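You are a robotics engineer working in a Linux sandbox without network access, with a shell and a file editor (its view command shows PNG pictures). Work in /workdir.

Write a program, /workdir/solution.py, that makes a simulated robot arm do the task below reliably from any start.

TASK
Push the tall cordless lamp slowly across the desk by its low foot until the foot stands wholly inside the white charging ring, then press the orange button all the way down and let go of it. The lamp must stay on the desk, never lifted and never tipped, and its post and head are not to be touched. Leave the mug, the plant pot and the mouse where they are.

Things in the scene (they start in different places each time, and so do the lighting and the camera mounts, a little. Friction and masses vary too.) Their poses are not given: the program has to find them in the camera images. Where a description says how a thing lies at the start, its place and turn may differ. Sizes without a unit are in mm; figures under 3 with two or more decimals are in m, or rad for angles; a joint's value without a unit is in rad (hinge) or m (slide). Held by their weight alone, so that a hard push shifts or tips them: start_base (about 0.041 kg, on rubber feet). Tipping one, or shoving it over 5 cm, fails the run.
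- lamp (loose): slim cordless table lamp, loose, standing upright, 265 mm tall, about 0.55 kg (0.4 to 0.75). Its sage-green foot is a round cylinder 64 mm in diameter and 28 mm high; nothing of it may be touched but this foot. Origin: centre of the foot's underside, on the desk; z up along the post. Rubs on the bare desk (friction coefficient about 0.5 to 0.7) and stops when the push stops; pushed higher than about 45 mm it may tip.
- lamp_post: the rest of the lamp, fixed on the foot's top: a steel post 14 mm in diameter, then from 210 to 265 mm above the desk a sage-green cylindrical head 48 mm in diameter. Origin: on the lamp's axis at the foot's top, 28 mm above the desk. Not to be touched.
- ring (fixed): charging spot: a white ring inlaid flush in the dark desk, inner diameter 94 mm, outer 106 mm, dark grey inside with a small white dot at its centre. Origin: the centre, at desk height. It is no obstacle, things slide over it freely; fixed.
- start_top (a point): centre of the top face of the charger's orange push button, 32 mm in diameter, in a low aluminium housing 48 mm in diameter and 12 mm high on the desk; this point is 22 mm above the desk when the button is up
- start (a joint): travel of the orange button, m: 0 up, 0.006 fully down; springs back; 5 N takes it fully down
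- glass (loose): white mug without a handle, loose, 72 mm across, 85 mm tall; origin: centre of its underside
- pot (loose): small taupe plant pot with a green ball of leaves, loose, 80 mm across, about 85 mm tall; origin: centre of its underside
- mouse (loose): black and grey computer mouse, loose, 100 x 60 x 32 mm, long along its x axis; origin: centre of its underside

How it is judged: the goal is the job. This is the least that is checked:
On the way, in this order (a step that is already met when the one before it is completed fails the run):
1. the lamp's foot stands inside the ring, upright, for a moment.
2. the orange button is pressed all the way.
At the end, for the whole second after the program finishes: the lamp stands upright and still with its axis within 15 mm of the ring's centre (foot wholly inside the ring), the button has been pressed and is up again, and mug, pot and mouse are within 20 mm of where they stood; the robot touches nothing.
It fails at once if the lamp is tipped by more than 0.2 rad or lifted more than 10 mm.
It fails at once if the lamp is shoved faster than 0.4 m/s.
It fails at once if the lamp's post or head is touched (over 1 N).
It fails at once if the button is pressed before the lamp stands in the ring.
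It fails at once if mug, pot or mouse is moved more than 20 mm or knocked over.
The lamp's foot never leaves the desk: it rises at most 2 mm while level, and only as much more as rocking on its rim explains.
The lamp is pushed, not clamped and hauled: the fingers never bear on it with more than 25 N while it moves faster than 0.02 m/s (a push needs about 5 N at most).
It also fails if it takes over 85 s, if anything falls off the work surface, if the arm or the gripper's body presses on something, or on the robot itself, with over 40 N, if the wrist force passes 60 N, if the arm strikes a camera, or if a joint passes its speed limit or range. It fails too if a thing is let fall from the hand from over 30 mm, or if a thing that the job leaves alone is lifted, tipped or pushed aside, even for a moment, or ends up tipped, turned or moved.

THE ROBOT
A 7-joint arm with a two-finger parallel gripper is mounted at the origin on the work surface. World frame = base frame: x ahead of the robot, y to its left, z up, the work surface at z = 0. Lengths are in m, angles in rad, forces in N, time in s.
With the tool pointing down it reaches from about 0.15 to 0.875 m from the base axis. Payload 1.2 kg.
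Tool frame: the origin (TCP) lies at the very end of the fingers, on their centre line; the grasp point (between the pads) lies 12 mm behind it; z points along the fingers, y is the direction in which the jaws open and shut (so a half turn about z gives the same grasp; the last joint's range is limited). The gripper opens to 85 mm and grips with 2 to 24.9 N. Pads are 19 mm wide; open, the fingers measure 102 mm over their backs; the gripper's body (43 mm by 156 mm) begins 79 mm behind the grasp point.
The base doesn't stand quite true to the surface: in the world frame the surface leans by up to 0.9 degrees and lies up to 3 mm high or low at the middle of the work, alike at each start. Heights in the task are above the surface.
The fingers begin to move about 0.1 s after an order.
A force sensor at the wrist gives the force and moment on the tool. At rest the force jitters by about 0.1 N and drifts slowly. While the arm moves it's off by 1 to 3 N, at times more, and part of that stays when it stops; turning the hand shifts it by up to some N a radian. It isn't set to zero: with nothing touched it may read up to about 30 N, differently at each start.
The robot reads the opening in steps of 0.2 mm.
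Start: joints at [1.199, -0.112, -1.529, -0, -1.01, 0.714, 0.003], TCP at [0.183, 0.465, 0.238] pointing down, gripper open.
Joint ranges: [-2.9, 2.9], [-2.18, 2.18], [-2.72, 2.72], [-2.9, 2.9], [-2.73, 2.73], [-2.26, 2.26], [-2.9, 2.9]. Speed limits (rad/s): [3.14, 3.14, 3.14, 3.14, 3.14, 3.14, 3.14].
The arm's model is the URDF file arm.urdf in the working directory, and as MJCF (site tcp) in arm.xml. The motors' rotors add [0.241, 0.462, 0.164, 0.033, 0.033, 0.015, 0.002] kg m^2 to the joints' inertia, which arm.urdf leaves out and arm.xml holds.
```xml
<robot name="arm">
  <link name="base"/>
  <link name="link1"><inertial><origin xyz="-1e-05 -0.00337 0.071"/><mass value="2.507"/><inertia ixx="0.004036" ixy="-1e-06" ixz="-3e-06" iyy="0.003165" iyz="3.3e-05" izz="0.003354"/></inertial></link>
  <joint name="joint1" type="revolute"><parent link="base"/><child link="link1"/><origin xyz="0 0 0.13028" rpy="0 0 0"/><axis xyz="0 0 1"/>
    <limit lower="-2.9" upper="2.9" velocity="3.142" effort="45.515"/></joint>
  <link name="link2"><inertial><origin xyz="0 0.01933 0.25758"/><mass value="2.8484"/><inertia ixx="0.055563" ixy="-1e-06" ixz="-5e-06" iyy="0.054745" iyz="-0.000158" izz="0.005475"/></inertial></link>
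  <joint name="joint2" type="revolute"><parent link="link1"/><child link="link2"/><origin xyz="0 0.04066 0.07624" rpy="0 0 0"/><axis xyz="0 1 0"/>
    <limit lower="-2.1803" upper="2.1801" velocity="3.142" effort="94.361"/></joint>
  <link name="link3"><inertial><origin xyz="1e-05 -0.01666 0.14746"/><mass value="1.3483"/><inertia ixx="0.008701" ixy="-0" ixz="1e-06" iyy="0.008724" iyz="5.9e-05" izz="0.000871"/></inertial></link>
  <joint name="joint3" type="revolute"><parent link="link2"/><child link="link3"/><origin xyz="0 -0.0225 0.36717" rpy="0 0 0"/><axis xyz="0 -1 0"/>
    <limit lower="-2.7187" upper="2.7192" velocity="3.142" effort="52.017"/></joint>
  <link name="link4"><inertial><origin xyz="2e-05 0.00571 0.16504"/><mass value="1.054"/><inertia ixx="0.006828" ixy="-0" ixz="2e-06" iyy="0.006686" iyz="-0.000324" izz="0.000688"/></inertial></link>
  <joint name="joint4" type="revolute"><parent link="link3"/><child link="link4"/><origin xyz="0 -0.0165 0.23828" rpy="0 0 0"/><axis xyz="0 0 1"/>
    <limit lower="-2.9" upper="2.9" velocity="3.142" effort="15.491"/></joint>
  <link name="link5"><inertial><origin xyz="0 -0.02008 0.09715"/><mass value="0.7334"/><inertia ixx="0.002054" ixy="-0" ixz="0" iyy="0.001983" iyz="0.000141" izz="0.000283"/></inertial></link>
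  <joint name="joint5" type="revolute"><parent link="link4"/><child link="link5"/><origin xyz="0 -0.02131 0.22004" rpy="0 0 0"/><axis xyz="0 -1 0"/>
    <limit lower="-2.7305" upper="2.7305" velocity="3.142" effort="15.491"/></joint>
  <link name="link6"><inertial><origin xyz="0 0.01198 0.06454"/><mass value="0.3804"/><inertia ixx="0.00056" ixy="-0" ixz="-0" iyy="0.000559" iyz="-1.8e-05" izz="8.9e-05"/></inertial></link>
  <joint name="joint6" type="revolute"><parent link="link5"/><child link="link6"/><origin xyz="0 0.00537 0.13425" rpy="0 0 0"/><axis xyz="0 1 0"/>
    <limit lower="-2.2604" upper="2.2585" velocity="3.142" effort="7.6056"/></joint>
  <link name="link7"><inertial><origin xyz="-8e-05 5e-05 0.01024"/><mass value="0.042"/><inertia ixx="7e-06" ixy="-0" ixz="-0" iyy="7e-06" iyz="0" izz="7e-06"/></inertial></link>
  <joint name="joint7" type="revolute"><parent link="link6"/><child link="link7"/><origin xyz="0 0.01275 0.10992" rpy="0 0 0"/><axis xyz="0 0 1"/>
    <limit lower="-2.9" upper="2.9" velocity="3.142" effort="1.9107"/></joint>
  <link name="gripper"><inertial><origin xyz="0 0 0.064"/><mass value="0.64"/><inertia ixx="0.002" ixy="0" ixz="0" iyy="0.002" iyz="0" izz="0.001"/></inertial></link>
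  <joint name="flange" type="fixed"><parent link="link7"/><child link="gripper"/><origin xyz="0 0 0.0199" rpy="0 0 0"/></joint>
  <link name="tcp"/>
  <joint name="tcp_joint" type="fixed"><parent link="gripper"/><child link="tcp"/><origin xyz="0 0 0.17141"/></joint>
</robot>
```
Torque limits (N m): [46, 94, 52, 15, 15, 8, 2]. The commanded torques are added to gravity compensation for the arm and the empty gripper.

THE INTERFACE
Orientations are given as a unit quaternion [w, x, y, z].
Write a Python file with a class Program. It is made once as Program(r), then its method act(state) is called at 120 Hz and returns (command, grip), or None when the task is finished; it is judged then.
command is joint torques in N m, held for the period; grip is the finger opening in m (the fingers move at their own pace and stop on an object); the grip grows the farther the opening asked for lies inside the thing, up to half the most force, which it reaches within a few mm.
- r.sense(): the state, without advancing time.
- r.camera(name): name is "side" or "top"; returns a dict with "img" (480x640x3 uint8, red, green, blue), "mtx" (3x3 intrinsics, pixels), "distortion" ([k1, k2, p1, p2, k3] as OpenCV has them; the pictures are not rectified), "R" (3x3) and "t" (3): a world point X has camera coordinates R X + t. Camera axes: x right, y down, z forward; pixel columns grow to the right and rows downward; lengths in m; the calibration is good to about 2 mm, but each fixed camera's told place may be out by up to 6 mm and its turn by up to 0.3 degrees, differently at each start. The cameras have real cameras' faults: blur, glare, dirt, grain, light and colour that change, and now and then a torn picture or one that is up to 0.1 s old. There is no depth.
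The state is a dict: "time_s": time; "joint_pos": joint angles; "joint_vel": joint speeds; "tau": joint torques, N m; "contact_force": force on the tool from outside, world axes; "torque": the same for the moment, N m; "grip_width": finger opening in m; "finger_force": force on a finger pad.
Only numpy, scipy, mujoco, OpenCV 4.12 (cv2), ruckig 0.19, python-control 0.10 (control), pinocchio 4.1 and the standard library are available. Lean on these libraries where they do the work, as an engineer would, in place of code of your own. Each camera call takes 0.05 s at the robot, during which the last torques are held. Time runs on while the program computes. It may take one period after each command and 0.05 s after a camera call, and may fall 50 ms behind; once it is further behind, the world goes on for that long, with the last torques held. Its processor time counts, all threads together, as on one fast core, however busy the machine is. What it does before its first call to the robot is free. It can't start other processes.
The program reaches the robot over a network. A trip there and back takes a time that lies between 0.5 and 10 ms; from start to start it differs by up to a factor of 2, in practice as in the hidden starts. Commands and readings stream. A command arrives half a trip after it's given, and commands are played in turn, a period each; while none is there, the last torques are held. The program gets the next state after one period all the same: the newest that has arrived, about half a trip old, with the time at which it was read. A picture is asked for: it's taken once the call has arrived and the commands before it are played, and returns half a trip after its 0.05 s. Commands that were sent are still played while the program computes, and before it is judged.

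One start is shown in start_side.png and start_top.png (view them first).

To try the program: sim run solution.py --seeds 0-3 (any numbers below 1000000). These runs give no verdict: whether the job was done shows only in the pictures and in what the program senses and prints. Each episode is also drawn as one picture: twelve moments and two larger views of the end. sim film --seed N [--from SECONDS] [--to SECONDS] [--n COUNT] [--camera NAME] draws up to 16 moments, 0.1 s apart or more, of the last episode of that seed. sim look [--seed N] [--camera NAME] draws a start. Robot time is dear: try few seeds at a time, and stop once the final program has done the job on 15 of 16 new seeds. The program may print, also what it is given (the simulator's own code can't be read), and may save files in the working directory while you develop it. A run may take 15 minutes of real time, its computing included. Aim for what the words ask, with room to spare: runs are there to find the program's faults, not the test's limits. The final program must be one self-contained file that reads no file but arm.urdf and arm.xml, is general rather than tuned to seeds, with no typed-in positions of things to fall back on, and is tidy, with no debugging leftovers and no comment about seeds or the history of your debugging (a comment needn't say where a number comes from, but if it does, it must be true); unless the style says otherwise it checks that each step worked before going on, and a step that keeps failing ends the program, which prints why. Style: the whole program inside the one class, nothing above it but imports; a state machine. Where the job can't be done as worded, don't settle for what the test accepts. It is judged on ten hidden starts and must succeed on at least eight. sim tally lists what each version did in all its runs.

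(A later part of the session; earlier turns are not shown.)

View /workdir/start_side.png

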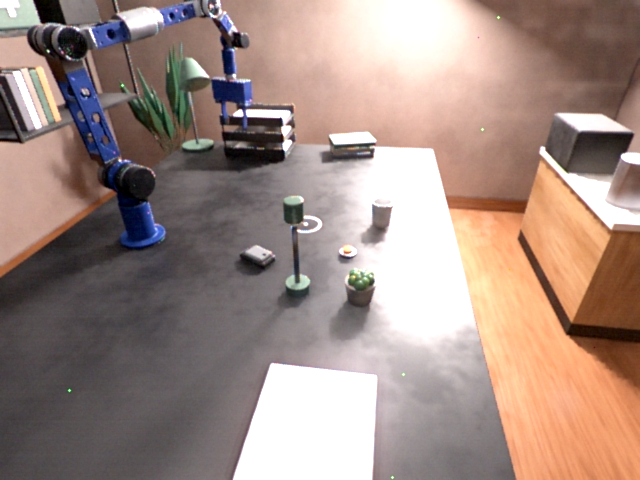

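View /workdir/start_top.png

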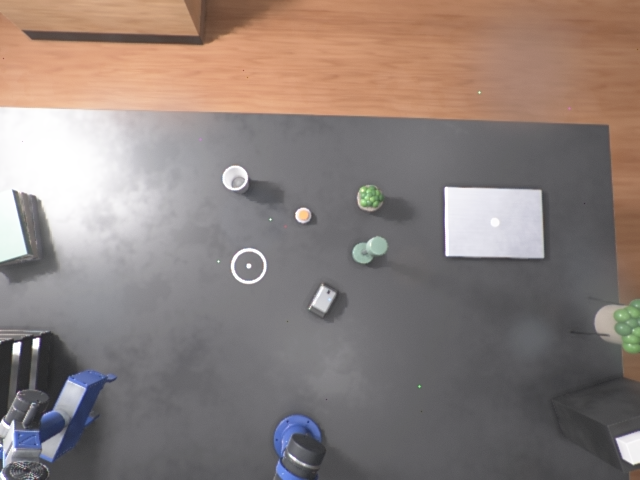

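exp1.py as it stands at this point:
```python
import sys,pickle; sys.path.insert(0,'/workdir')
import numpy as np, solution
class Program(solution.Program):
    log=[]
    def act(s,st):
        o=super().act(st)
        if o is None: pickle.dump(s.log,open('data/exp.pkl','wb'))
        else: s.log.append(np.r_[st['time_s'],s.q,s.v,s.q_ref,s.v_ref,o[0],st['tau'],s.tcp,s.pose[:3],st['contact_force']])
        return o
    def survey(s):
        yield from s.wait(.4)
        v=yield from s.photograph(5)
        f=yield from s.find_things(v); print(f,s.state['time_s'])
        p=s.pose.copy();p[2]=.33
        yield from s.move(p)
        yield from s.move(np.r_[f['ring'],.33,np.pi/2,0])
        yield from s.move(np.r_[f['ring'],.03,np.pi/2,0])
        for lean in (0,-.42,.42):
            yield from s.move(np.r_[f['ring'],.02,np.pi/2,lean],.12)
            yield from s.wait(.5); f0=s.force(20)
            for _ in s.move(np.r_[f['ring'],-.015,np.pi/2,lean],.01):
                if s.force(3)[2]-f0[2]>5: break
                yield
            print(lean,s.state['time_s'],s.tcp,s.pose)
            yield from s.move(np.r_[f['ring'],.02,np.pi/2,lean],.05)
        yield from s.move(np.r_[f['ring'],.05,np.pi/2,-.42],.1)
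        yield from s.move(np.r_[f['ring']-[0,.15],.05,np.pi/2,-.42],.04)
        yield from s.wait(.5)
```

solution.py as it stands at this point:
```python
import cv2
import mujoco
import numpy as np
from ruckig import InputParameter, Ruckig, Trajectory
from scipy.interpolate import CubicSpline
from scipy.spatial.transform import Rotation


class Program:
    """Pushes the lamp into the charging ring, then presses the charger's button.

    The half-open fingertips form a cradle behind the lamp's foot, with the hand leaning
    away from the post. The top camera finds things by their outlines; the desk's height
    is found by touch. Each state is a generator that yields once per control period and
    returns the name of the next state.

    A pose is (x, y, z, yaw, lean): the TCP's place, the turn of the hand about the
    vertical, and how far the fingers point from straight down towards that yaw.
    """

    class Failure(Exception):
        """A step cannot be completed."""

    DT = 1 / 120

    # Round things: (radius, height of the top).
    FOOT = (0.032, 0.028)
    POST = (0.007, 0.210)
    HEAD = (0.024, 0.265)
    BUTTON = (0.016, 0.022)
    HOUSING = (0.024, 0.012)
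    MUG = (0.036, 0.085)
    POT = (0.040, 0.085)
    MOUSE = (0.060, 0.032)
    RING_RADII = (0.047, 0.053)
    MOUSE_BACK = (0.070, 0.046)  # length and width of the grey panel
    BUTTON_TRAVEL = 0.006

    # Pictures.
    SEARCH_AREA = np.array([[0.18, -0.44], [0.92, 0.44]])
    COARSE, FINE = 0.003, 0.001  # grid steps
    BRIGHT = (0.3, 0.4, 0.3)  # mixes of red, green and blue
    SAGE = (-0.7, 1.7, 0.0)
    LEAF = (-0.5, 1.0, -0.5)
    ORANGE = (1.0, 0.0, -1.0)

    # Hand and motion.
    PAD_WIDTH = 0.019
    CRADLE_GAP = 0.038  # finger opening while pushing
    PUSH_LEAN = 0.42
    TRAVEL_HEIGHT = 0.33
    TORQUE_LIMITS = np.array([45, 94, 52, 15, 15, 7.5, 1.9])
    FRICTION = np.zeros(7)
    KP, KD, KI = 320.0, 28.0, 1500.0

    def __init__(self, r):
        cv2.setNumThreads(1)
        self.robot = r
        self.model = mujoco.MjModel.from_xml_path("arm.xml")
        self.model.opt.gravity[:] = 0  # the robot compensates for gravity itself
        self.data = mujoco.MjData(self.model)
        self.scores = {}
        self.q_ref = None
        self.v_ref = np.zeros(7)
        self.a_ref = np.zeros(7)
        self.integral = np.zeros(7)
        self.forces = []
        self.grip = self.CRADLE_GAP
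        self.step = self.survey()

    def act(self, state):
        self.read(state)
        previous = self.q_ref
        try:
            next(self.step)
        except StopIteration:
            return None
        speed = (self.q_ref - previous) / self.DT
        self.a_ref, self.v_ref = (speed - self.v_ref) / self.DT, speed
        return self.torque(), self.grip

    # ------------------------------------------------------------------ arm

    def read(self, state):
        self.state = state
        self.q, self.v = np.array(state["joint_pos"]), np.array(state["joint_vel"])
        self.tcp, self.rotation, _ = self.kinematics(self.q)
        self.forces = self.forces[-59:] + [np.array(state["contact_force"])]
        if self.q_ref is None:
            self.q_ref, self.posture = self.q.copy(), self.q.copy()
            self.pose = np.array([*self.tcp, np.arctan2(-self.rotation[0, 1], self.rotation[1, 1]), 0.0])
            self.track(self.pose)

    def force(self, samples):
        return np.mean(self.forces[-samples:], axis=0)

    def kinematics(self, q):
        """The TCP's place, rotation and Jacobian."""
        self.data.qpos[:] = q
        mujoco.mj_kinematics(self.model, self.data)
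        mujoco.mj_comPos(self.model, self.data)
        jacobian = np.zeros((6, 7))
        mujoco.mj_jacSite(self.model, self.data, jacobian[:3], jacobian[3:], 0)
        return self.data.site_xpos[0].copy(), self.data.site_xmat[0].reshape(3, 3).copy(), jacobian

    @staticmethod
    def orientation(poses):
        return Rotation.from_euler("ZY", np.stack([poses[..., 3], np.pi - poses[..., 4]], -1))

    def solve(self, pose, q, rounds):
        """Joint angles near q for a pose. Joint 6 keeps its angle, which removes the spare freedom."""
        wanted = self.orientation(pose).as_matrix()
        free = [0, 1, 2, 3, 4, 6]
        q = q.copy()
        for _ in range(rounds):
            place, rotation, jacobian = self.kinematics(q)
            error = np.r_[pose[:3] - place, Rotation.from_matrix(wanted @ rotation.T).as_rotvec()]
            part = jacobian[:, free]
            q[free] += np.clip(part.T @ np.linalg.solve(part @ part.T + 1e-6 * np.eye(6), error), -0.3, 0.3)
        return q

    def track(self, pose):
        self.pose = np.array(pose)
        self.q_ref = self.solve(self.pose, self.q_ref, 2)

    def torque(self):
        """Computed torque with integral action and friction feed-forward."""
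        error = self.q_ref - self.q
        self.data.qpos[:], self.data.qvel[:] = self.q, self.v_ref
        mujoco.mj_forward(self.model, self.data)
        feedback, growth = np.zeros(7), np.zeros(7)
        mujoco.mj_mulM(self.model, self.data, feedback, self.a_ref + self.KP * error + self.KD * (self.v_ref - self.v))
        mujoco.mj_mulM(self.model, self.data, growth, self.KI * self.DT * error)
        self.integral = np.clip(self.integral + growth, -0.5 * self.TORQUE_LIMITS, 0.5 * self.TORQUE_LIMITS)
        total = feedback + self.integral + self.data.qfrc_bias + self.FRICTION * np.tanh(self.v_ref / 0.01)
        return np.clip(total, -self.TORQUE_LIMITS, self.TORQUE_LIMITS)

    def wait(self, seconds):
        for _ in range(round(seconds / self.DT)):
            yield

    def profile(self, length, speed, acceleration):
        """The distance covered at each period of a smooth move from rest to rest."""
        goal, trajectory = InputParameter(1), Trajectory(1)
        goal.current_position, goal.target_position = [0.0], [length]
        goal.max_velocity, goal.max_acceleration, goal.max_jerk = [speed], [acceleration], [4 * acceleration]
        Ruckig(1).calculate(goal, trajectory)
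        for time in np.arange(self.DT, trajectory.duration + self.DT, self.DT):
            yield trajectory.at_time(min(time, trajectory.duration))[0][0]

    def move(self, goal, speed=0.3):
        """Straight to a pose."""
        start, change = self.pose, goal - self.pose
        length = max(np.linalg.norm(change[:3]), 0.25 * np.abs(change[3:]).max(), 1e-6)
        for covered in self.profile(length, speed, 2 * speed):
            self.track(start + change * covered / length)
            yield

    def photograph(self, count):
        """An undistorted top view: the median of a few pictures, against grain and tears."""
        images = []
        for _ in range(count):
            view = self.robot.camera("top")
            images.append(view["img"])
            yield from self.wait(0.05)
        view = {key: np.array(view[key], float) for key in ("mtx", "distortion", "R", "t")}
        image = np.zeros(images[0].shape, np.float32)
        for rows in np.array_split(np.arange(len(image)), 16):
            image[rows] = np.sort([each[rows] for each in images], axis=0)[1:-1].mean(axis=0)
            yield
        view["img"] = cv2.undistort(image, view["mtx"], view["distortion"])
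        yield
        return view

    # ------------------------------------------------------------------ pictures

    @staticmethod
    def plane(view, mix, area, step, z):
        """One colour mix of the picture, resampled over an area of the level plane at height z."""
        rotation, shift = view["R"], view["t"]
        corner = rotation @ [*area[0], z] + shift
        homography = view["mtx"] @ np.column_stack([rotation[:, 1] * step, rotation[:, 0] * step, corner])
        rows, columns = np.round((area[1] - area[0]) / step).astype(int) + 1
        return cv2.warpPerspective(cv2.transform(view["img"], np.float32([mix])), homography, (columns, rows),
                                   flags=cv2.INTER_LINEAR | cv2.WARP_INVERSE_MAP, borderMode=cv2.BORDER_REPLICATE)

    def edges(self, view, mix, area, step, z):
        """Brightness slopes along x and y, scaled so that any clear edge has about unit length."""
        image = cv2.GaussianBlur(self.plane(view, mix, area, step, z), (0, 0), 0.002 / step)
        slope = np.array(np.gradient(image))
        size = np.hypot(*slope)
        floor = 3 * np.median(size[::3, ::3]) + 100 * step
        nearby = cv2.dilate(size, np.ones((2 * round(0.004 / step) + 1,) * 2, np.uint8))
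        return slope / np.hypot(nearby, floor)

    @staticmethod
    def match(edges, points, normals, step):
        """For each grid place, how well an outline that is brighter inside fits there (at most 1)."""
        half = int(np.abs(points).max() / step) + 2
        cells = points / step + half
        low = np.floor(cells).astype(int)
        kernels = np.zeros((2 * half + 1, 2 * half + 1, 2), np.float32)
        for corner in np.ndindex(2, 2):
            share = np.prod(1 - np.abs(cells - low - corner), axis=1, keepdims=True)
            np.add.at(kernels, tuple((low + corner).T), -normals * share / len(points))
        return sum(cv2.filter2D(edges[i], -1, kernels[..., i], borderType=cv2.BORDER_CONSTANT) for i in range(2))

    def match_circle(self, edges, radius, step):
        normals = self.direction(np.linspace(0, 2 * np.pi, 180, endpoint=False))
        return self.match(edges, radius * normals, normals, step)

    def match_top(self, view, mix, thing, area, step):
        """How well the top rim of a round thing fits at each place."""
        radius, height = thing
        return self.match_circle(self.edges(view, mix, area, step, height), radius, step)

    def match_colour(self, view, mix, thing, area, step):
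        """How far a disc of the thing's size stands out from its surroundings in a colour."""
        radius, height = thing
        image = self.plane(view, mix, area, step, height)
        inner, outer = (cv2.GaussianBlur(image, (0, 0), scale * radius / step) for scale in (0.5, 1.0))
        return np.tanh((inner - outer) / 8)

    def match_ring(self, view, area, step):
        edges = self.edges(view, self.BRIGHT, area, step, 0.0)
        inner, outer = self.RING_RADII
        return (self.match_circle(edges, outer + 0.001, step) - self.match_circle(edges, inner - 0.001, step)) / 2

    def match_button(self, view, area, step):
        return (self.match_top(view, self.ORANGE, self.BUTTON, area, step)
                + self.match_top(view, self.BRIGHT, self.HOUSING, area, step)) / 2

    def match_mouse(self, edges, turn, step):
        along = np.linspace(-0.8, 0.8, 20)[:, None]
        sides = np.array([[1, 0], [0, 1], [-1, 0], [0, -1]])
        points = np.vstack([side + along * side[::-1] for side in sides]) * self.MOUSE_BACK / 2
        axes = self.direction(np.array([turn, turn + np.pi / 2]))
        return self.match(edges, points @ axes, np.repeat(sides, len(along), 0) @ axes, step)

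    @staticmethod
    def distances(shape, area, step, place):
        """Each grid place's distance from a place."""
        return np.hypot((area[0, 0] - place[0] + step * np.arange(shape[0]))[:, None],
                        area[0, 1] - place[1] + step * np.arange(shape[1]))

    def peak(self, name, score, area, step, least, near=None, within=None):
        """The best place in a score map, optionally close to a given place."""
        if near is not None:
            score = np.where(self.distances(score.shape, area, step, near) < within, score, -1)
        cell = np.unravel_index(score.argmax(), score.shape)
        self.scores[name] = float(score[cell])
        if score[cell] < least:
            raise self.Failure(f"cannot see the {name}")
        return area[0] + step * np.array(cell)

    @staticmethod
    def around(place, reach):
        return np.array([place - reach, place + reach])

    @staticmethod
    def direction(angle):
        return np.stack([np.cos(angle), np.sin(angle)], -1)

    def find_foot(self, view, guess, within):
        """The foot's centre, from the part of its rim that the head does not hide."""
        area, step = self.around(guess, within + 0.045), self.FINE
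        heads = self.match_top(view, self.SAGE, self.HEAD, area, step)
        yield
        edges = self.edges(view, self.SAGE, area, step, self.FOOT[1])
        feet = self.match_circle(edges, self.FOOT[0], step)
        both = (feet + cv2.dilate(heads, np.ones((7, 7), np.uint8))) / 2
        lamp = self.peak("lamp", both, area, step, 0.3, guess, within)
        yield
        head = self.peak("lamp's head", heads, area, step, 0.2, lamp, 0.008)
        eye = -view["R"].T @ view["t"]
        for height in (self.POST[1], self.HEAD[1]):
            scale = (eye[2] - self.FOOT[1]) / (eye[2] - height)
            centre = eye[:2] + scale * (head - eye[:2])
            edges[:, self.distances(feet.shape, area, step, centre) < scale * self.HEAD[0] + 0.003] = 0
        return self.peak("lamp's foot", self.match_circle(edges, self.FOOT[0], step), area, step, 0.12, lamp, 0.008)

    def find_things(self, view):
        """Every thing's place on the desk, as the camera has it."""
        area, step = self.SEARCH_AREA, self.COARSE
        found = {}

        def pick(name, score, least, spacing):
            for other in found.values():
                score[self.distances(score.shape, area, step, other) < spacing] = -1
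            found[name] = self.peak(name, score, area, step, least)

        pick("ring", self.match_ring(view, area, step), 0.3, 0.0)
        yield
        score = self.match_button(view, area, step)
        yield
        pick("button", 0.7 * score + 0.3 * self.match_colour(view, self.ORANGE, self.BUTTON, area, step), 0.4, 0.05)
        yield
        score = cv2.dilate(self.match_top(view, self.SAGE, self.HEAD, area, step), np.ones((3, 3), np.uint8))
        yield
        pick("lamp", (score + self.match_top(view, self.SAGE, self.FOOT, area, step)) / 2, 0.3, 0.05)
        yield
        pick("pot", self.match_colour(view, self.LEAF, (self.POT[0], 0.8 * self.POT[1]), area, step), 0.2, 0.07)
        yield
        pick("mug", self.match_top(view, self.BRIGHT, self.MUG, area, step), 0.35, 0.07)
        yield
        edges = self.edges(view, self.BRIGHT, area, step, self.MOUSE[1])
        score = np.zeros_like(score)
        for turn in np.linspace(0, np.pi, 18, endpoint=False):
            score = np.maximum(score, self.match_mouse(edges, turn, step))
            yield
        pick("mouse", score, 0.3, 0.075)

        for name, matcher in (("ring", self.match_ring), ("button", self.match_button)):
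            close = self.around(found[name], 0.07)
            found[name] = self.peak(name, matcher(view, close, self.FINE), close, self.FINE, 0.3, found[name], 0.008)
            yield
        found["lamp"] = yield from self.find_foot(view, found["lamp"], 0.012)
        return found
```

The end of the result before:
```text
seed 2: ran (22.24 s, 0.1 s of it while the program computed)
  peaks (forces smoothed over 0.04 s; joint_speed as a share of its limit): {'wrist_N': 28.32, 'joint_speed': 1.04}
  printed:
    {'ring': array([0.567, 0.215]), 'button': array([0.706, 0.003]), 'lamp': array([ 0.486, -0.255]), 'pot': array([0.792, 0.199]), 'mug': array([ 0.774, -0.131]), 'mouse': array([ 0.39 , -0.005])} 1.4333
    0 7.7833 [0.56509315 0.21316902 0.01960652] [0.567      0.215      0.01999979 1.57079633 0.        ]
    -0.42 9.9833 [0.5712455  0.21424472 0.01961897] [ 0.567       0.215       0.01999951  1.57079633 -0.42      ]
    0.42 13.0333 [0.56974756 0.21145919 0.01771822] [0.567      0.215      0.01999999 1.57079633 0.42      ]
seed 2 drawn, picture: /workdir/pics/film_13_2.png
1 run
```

```bash
cd /workdir; cat > pl.py <<'E'
import pickle,numpy as np,matplotlib,sys; matplotlib.use('Agg'); import matplotlib.pyplot as P
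L=np.array(pickle.load(open(sys.argv[1],'rb'))); 
if len(sys.argv)>2: L=L[(L[:,0]>float(sys.argv[2]))&(L[:,0]<float(sys.argv[3]))]
t=L[:,0]; q,v,qr,vr,u,tau=[L[:,1+7*i:8+7*i] for i in range(6)]; x,xr,F=L[:,43:46],L[:,46:49],L[:,49:52]
f,a=P.subplots(8,3,figsize=(20,15))
for j in range(7):
    a[j,0].plot(t,(qr-q)[:,j]*1e3); a[j,1].plot(t,v[:,j],t,vr[:,j]); a[j,2].plot(t,u[:,j])
a[7,0].plot(t,(x-xr)*1e3); a[7,1].plot(t,F-F[0]); a[7,2].plot(t,x[:,2]); 
for b in a.flat:b.grid()
P.tight_layout(); P.savefig('T.png')
E
python pl.py data/exp.pkl
```

View /workdir/T.png

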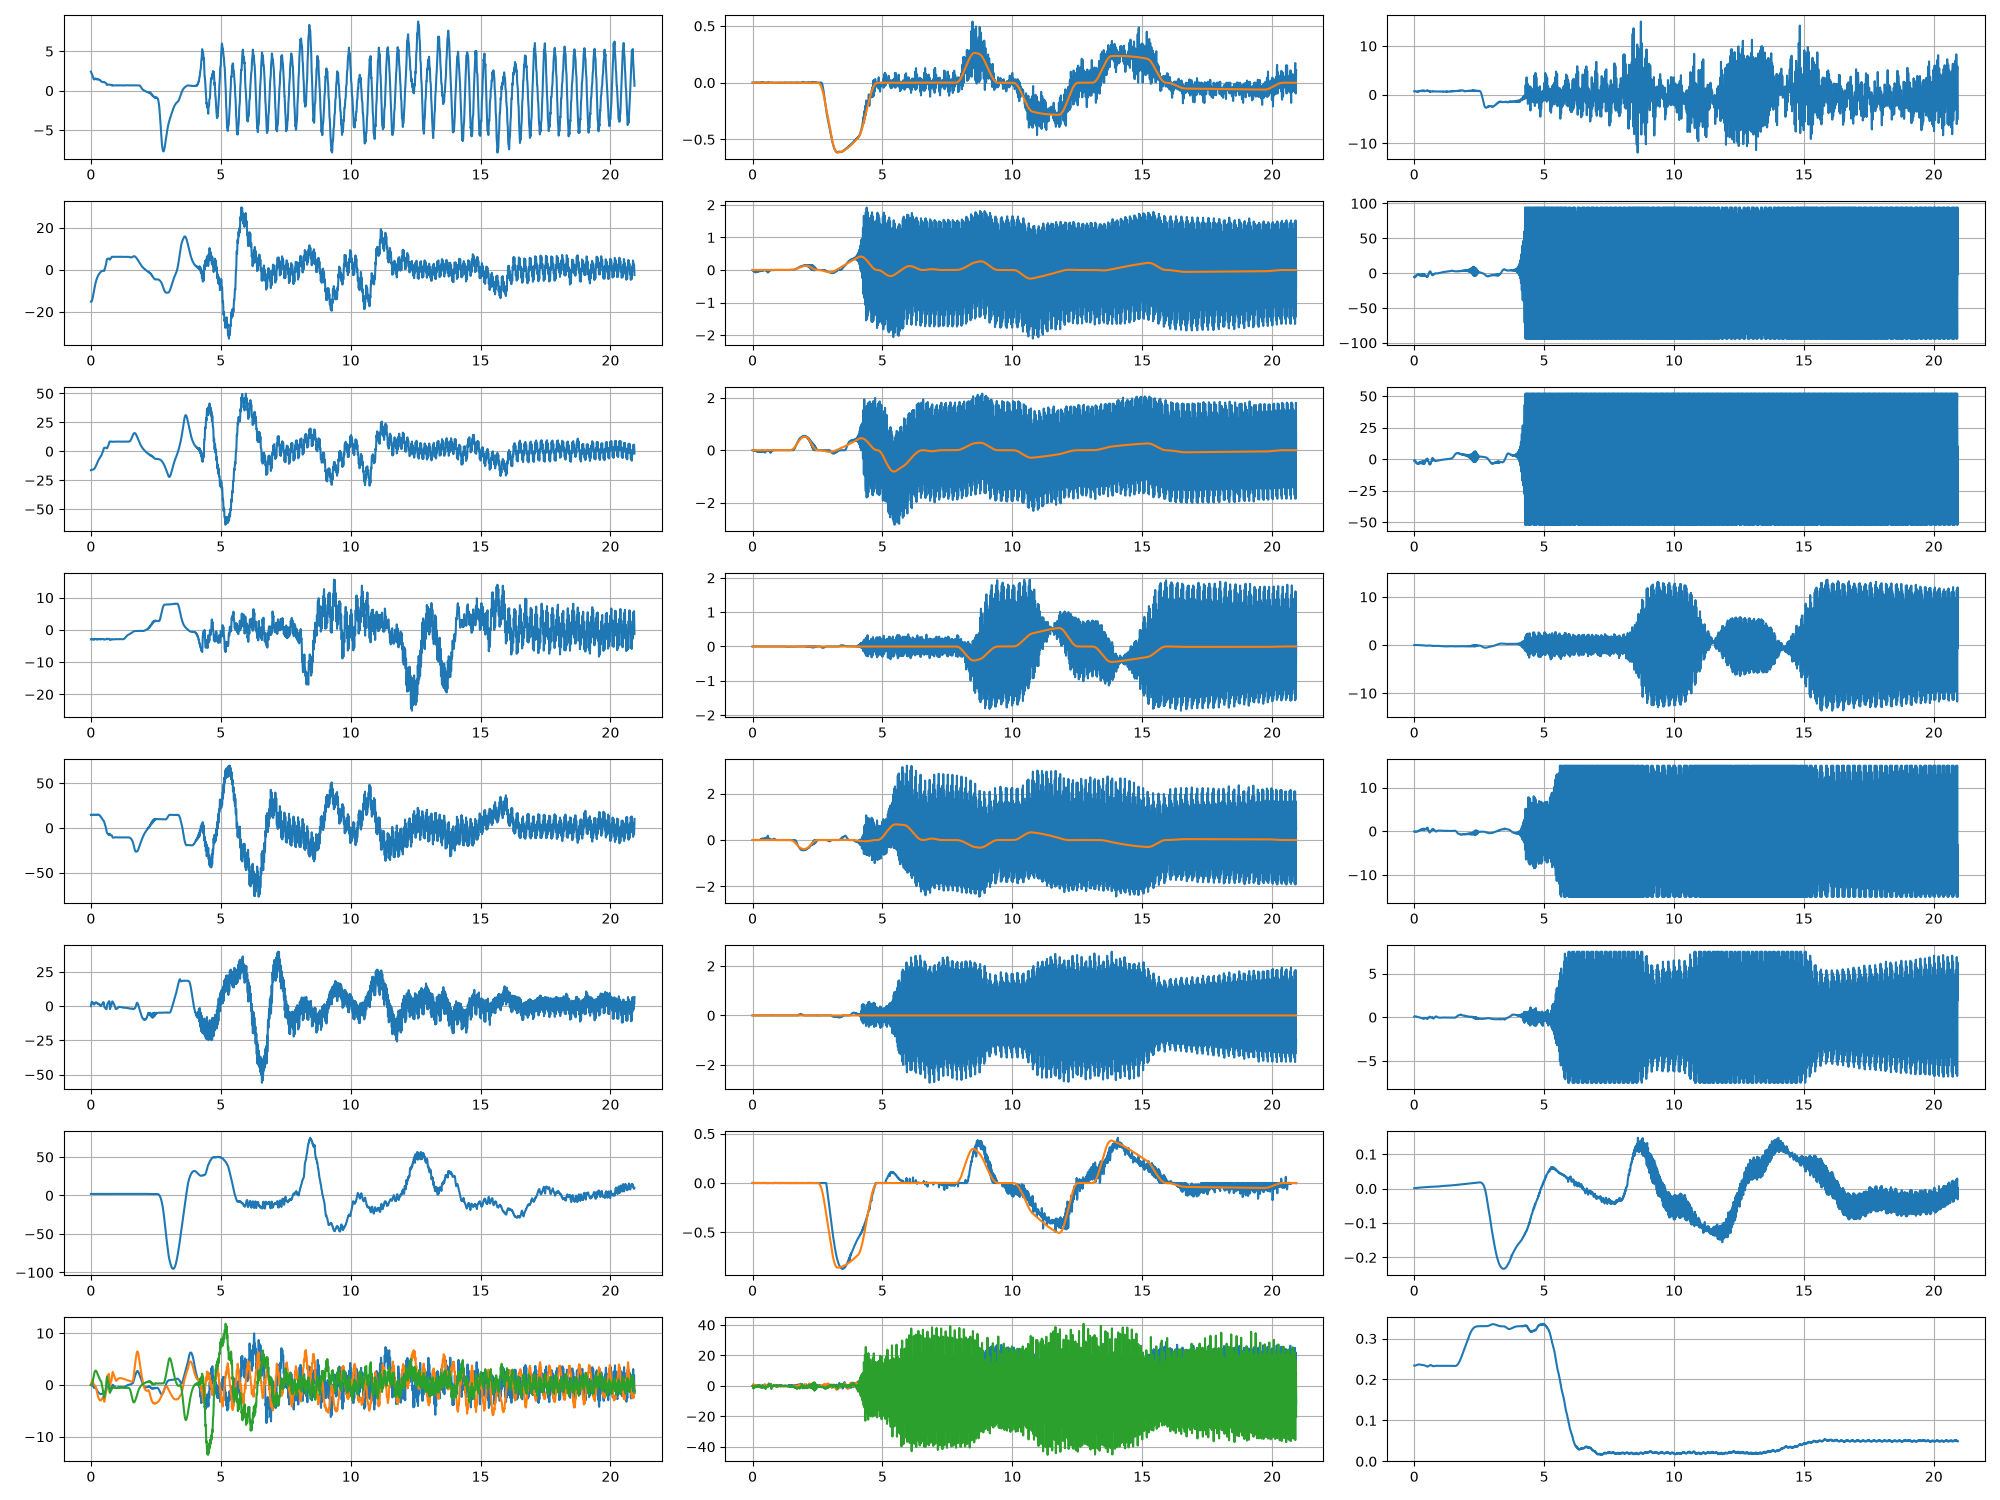

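```bash
cd /workdir; cat > an.py <<'E'
import pickle,numpy as np,matplotlib; matplotlib.use('Agg'); import matplotlib.pyplot as P, mujoco
np.set_printoptions(precision=3,suppress=True,linewidth=160)
L=np.array(pickle.load(open('data/exp.pkl','rb')))
t=L[:,0]; q,v,qr,vr,u,tau=[L[:,1+7*i:8+7*i] for i in range(6)]
print(np.unique(np.diff(t).round(4),return_counts=True))
f,a=P.subplots(4,3,figsize=(20,13))
for c,(t0,t1,j) in enumerate([(3.95,4.45,1),(3.95,4.45,2),(17,17.3,4)]):
    m=(t>t0)&(t<t1)
    a[0,c].plot(t[m],u[m,j],'.-',t[m],tau[m,j]-tau[m,j].mean(),'.-'); a[1,c].plot(t[m],v[m,j],'.-',t[m],np.gradient(q[:,j],t)[m],'.-'); a[2,c].plot(t[m],(q-qr)[m,j],'.-'); a[3,c].plot(t[m],L[m,49:52])
for b in a.flat:b.grid()
P.tight_layout(); P.savefig('T.png')
m=(t>17)&(t<19.5); w=np.hanning(m.sum())[:,None]
U,Vv,Q,T=[np.fft.rfft((z[m]-z[m].mean(0))*w,2048,axis=0) for z in (u,v,q-qr,tau)]; fr=np.fft.rfftfreq(2048,1/120); k=abs(U[:,1]).argmax(); print(fr[k])
W=2*np.pi*fr[k]
for n,Z in (('v',Vv*1j*W),('q',-Q*W*W),('tau',T)): print(n,abs(U[k]/Z[k]),np.angle(U[k]/Z[k])%(2*np.pi)/W*1e3)
M=mujoco.MjModel.from_xml_path('arm.xml');d=mujoco.MjData(M);d.qpos[:]=q[m][0];mujoco.mj_forward(M,d);H=np.zeros((7,7))
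for i in range(7): mujoco.mj_mulM(M,d,H[i],np.eye(7)[i])
print(H,q[m][0])
E
python an.py
```

View /workdir/T.png

```text
(array([0.008, 0.008, 0.058, 0.067, 0.067, 0.075]), array([1636,  820,    2,    2,    2,    1]))
28.7109375
v [0.435 0.378 0.201 0.042 0.047 0.02  0.005] [12.244  9.191  8.244  9.026 10.205  9.993  9.257]
q [0.208 1.639 0.618 0.118 0.071 0.045 0.001] [18.198 24.055  9.484 26.058 24.302  0.362 28.152]
tau [3.44  1.748 1.938 1.674 2.926 2.564 2.235] [17.23  23.308 22.257 25.615 25.238 27.542 19.253]
[[ 1.415 -0.039  0.042  0.172  0.061 -0.015 -0.001]
 [-0.039  2.028 -0.779  0.08  -0.036 -0.014 -0.   ]
 [ 0.042 -0.779  0.966 -0.073  0.143 -0.042  0.   ]
 [ 0.172  0.08  -0.073  0.111 -0.002  0.     0.   ]
 [ 0.061 -0.036  0.143 -0.002  0.121 -0.044  0.   ]
 [-0.015 -0.014 -0.042  0.    -0.044  0.044 -0.   ]
 [-0.001 -0.     0.     0.     0.    -0.     0.003]] [ 0.555  0.383 -1.432 -0.351 -0.846  0.717 -0.963]
```

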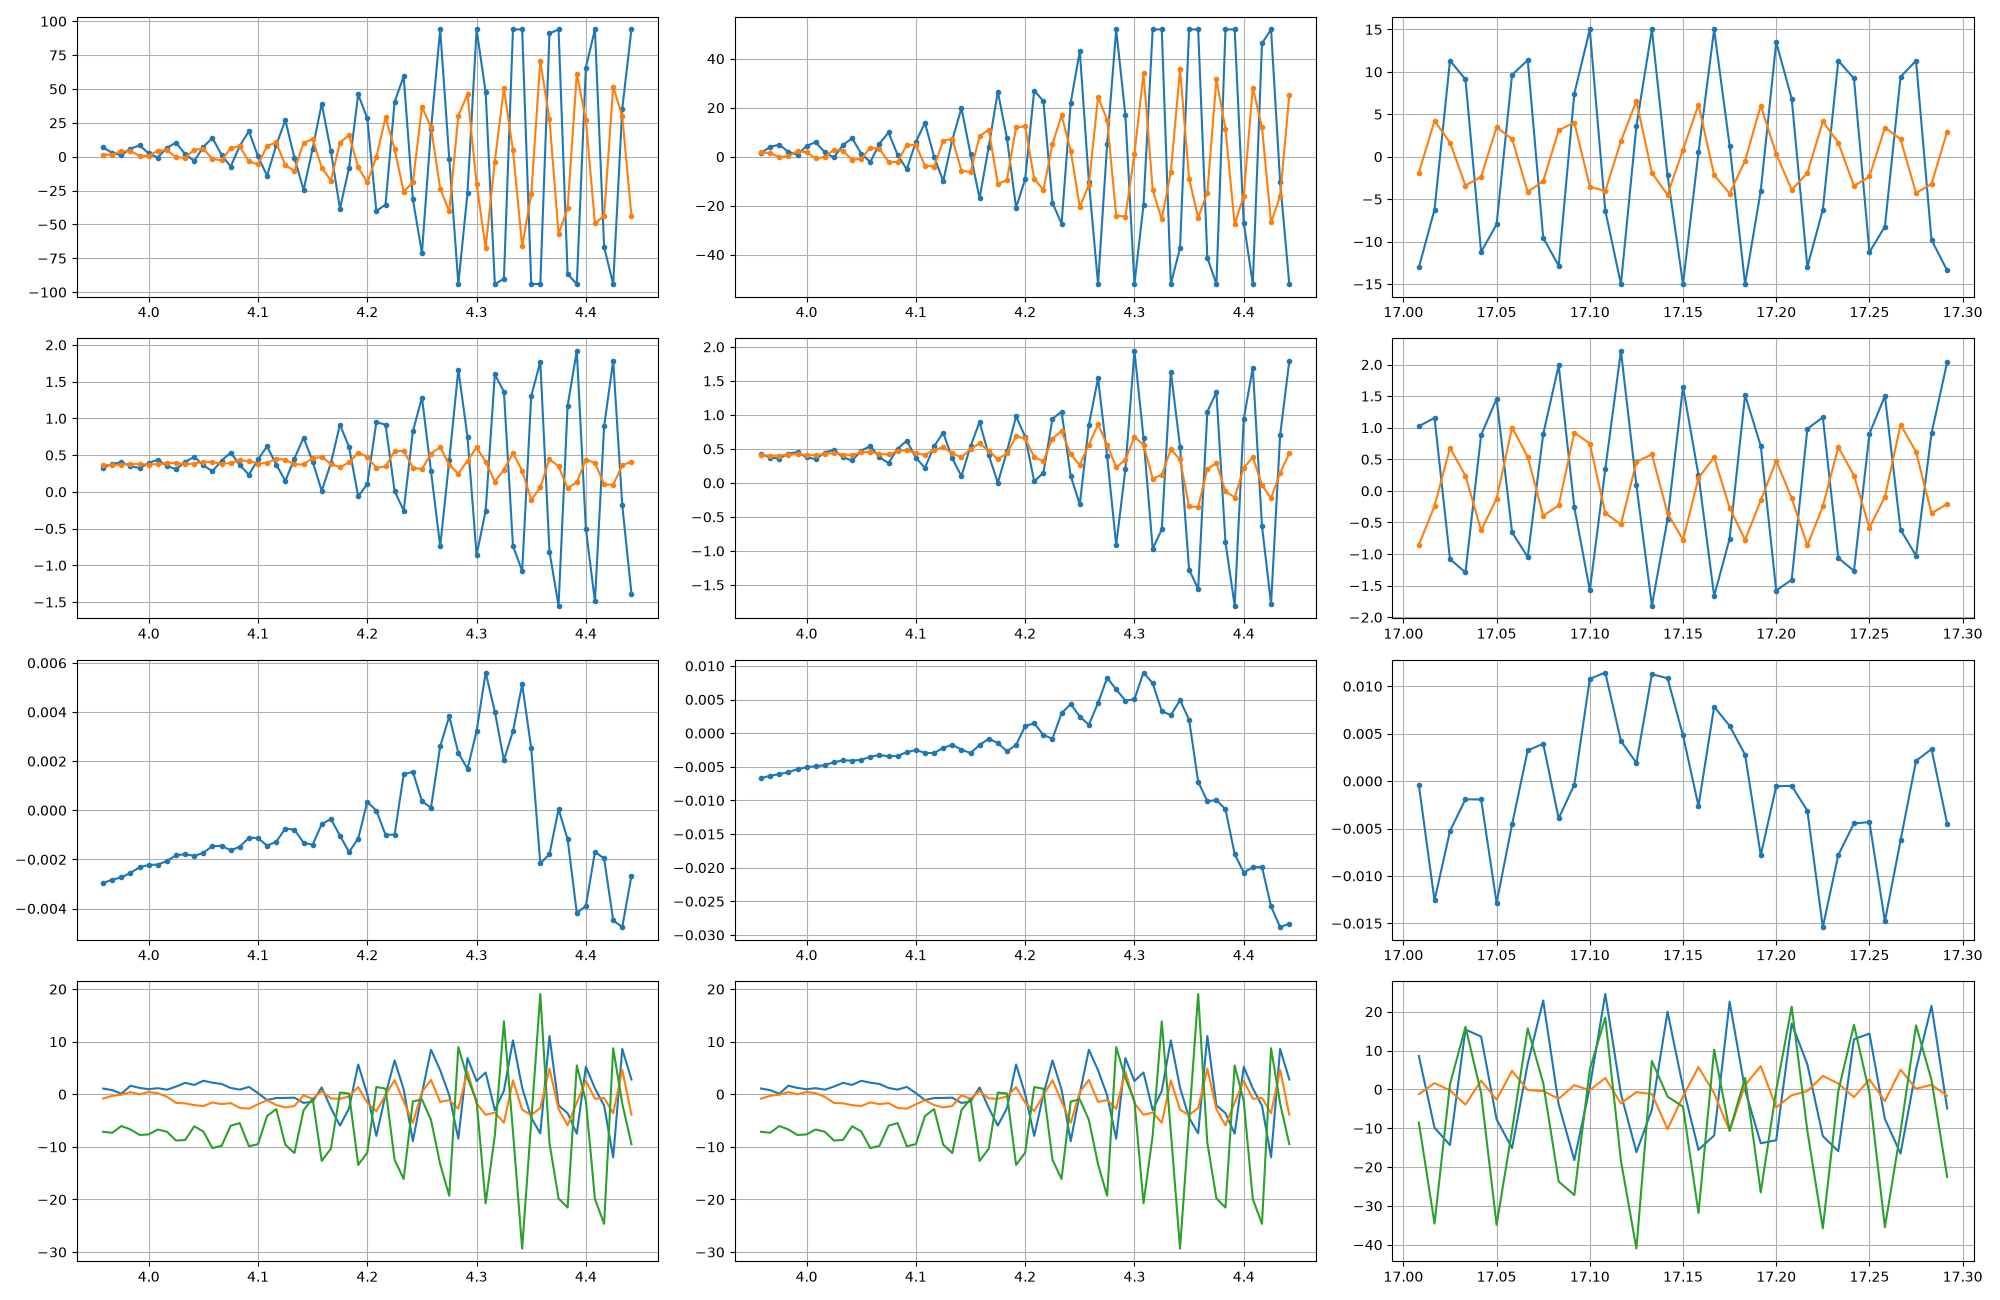

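```bash
cd /workdir; python - <<'E'
s=open('solution.py').read()
s=s.replace("    KP, KD, KI = 320.0, 28.0, 1500.0\n","""    STIFFNESS = np.array([300, 450, 300, 45, 45, 22, 3.0])
    ROTOR_DAMPING, LINK_DAMPING, INTEGRAL_RATE = 55.0, 12.0, 4.0  # 1/s
""")
a=s.index("    def torque(self)"); b=s.index("    def wait(")
s=s[:a]+'''    def torque(self):
        """PID with inertia and friction feed-forward.

        The joints are springy: the reported speed is the rotor's and the angle the link's,
        so each is damped in proportion to its own inertia.
        """
        error = self.q_ref - self.v_ref * self.DT - self.q
        self.data.qpos[:], self.data.qvel[:] = self.q, self.v_ref
        mujoco.mj_forward(self.model, self.data)
        rotors, inertial = self.model.dof_armature, np.zeros(7)
        link_term = self.LINK_DAMPING * (self.v_ref - self.v_link)
        mujoco.mj_mulM(self.model, self.data, inertial, self.a_ref + link_term)
        damping = rotors * (self.ROTOR_DAMPING * (self.v_ref - self.v) - link_term)
        self.integral += self.INTEGRAL_RATE * self.DT * self.STIFFNESS * error
        self.integral = np.clip(self.integral, -0.5 * self.TORQUE_LIMITS, 0.5 * self.TORQUE_LIMITS)
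        friction = self.FRICTION * np.tanh(self.v_ref / 0.01)
        total = self.STIFFNESS * error + self.integral + damping + inertial + self.data.qfrc_bias + friction
        return np.clip(total, -self.TORQUE_LIMITS, self.TORQUE_LIMITS)

'''+s[b:]
a=s.index("    def read(self"); b=s.index("    def force(")
s=s[:a]+'''    def read(self, state):
        q, time = np.array(state["joint_pos"]), state["time_s"]
        self.tcp, self.rotation, _ = self.kinematics(q)
        if self.q_ref is None:
            self.q_ref, self.v_link = q, np.zeros(7)
            self.pose = np.array([*self.tcp, np.arctan2(-self.rotation[0, 1], self.rotation[1, 1]), 0.0])
        elif time > self.time:
            self.v_link = (q - self.q) / (time - self.time)
        self.q, self.v, self.time = q, np.array(state["joint_vel"]), time
        self.state = state
        self.forces = self.forces[-59:] + [np.array(state["contact_force"])]

'''+s[b:]
s=s.replace('''        self.q_ref = self.solve(self.pose, self.q_ref, 2)
''','''        change = self.solve(self.pose, self.q_ref, 2) - self.q_ref
        lowest, highest = (self.v_ref - 5 * self.DT) * self.DT, (self.v_ref + 5 * self.DT) * self.DT
        self.q_ref = self.q_ref + change
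''').replace('''        change = self.solve(self.pose, self.q_ref, 2) - self.q_ref
        lowest, highest = (self.v_ref - 5 * self.DT) * self.DT, (self.v_ref + 5 * self.DT) * self.DT
        self.q_ref = self.q_ref + change
''','''        self.start_offset *= 0.95
        self.q_ref = self.solve(self.pose, self.q_ref, 2)
''').replace("        self.start_offset *= 0.95\n","")
s=s.replace('''    def move(self, goal''','''    def straighten(self):
        """Eases the joints from where they were found onto the current pose."""
        start, change = self.q_ref, self.solve(self.pose, self.q_ref, 10) - self.q_ref
        length = max(np.abs(change).max(), 1e-6)
        for covered in self.profile(length, 0.5, 1.0):
            self.q_ref = start + change * covered / length
            yield

    def move(self, goal''')
open('solution.py','w').write(s)
e=open('exp1.py').read()
e=e.replace("        yield from s.wait(.4)\n","        yield from s.straighten()\n").replace("        if o is None:","        if np.abs(s.v-s.v_ref).max()>.6: print('vibration',st['time_s']); o=None\n        if o is None:")
open('exp1.py','w').write(e)
E
sim run exp1.py --seeds 2; python pl.py data/exp.pkl
```

View /workdir/T.png

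```text
seed 2: ran (31.72 s)
  peaks (forces smoothed over 0.04 s; joint_speed as a share of its limit): {'wrist_N': 7.75, 'joint_speed': 0.29}
  printed:
    {'ring': array([0.567, 0.215]), 'button': array([0.706, 0.003]), 'lamp': array([ 0.486, -0.255]), 'pot': array([0.792, 0.199]), 'mug': array([ 0.774, -0.131]), 'mouse': array([ 0.39 , -0.005])} 1.4417
    0 10.0833 [0.56711389 0.21509255 0.00391857] [5.67000000e-01 2.15000000e-01 5.83333333e-04 1.57079633e+00
     0.00000000e+00]
    -0.42 15.4167 [0.56709646 0.21506975 0.0073185 ] [ 0.567       0.215       0.00325     1.57079633 -0.42      ]
    0.42 21.475 [0.56682505 0.21412072 0.00716686] [0.567      0.215      0.00416667 1.57079633 0.42      ]
seed 2 drawn, picture: /workdir/pics/film_14_2.png
1 run
```

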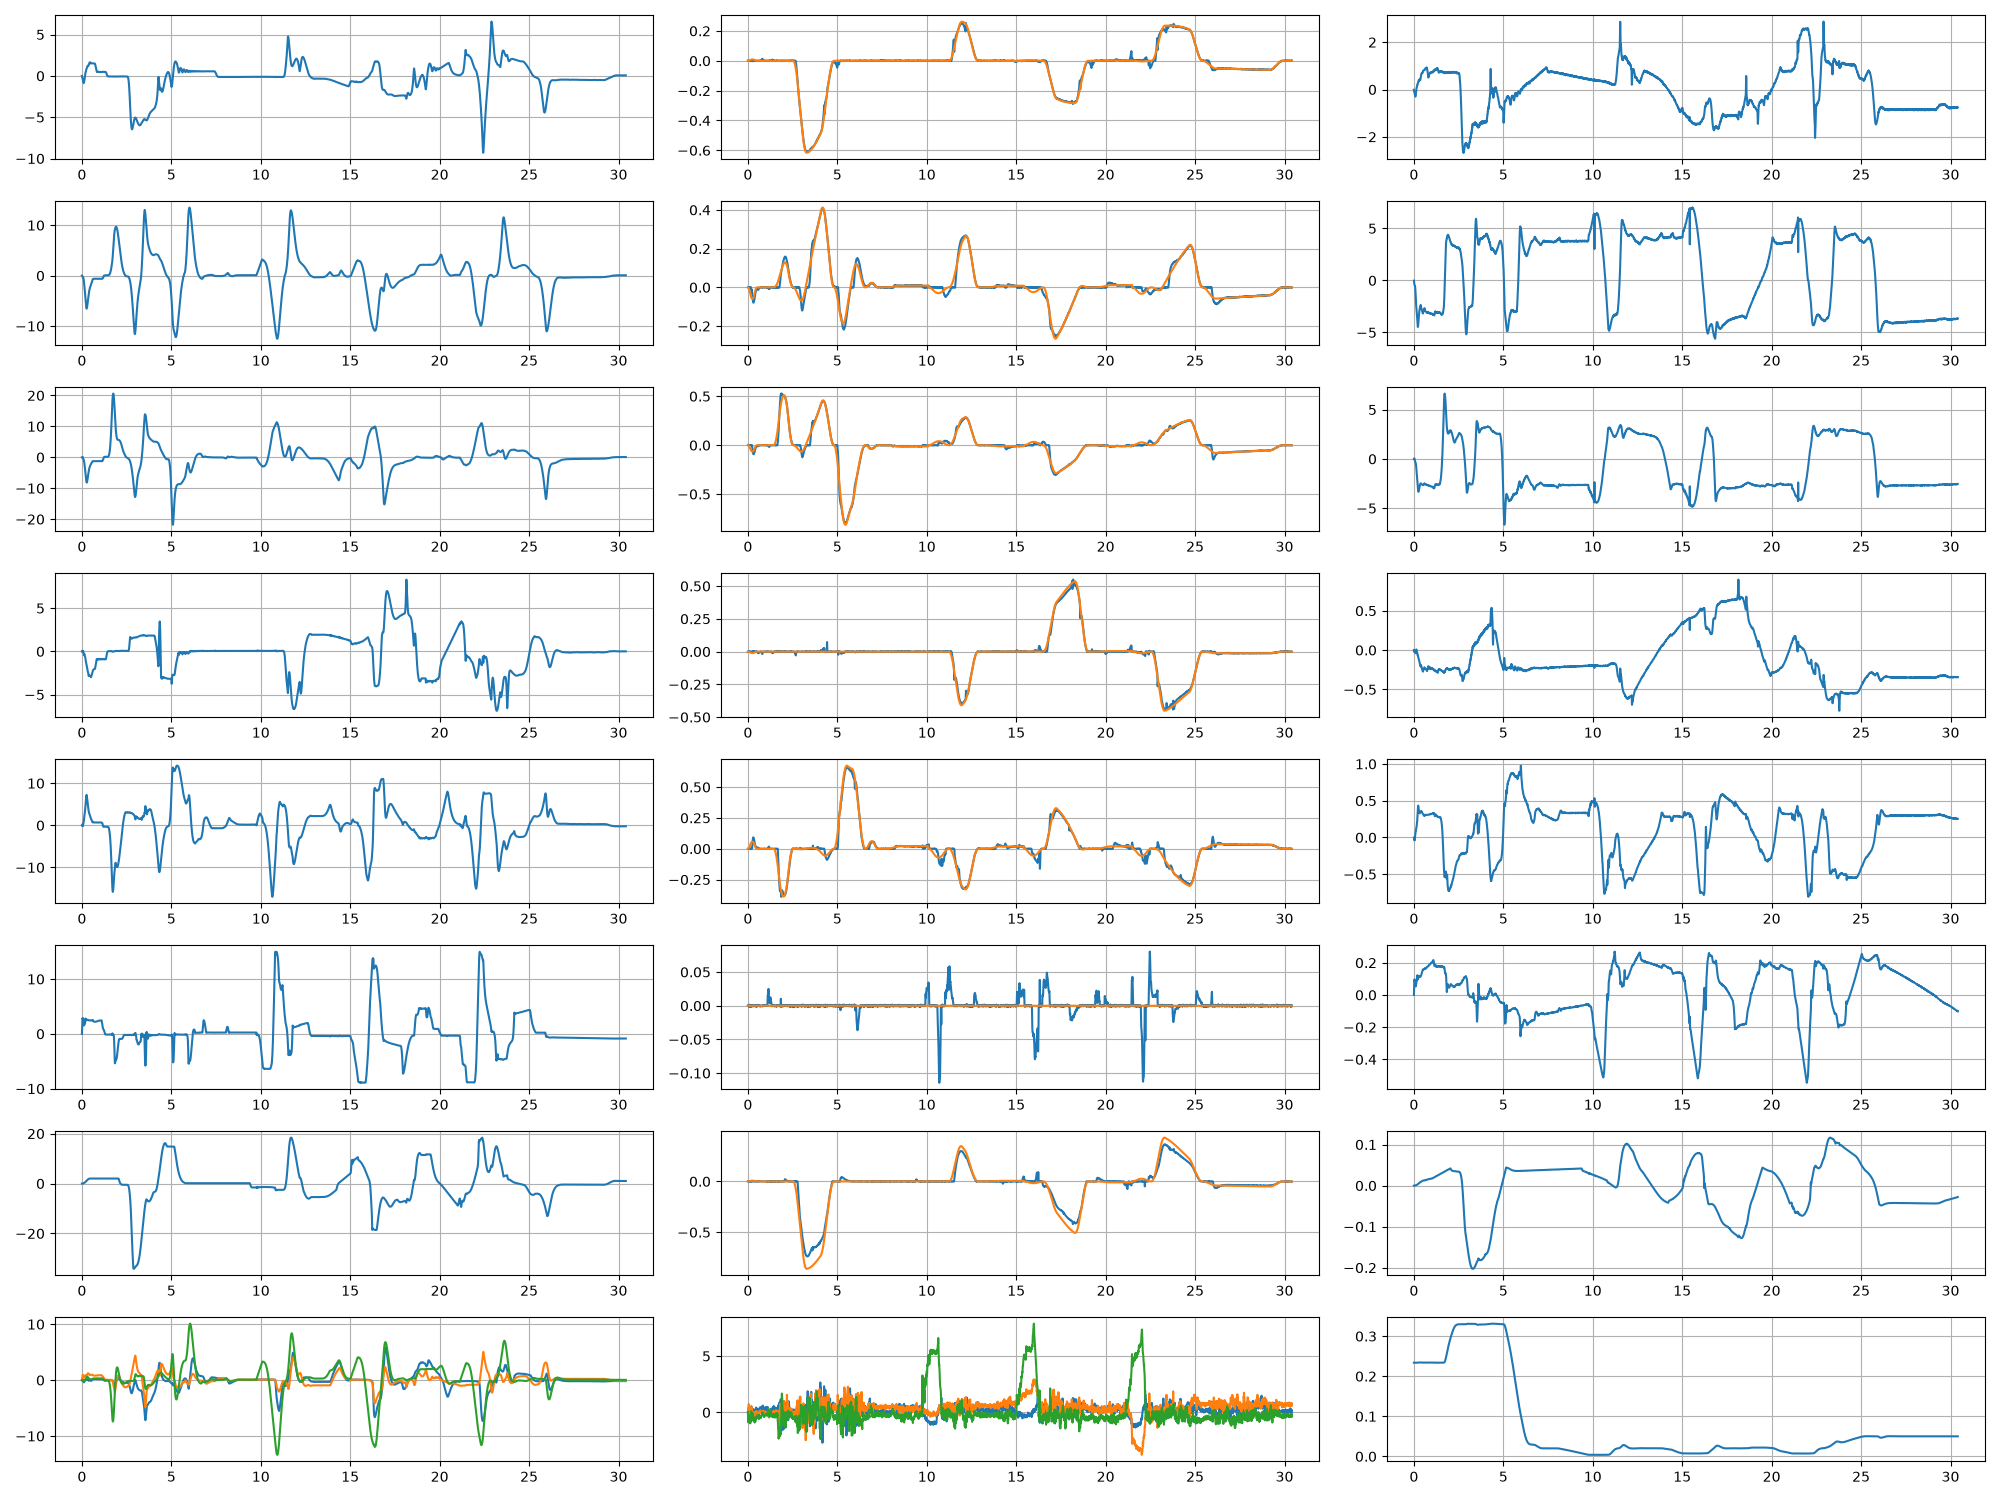

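```bash
cd /workdir; cat > fit.py <<'E'
import pickle,numpy as np,mujoco,sys
np.set_printoptions(precision=3,suppress=True,linewidth=160)
M=mujoco.MjModel.from_xml_path('arm.xml');d=mujoco.MjData(M)
for fn in sys.argv[1:]:
  L=np.array(pickle.load(open(fn,'rb')))
  t=L[:,0]; q,v,qr,vr,u,tau=[L[:,1+7*i:8+7*i] for i in range(6)]
  from scipy.ndimage import gaussian_filter1d as G
  vs=G(v,4,axis=0); acc=np.gradient(vs,axis=0)*120; g=[];I=[]
  for i in range(len(t)):
    d.qpos[:]=q[i];d.qvel[:]=0;mujoco.mj_forward(M,d);g.append(d.qfrc_bias.copy());x=np.zeros(7);mujoco.mj_mulM(M,d,x,acc[i]);I.append(x)
  g=np.array(g);r=G(u,4,axis=0)-np.array(I); free=np.linalg.norm(G(L[:,49:52],6,axis=0)-L[0,49:52],axis=1)<2
  for j in range(7):
    m=(abs(vs[:,j])>.015)&(abs(v[:,j])>.01)&free; s=np.sign(vs[m,j])
    if m.sum()<20: continue
    A=np.c_[s,s*abs(g[m,j]),vs[m,j],np.ones(m.sum())]; c=np.linalg.lstsq(A,r[m,j],rcond=None)[0]; print(j+1,m.sum(),c,(A@c-r[m,j]).std().round(3),abs(g[m,j]).min().round(1),abs(g[m,j]).max().round(1))
E
python fit.py data/exp.pkl; sim film --seed 2 --from 12 --to 30 --n 4
```

```text
1 1508 [0.782 0.    1.36  0.012] 0.158 0.0 0.0
2 1674 [ 1.804  0.099  1.438 -0.013] 0.089 12.6 23.9
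3 1885 [ 0.402  0.151  1.143 -0.012] 0.104 14.1 15.6
4 796 [ 0.21   0.094  0.873 -0.004] 0.037 0.0 1.3
5 1936 [ 0.24   0.061  0.799 -0.006] 0.03 0.4 1.5
6 194 [0.173 0.055 0.454 0.015] 0.032 0.0 0.4
7 1549 [  0.035 -49.717   0.225  -0.   ] 0.003 0.0 0.0
picture: /workdir/pics/part_0_2.png
```

View /workdir/pics/part_0_2.png

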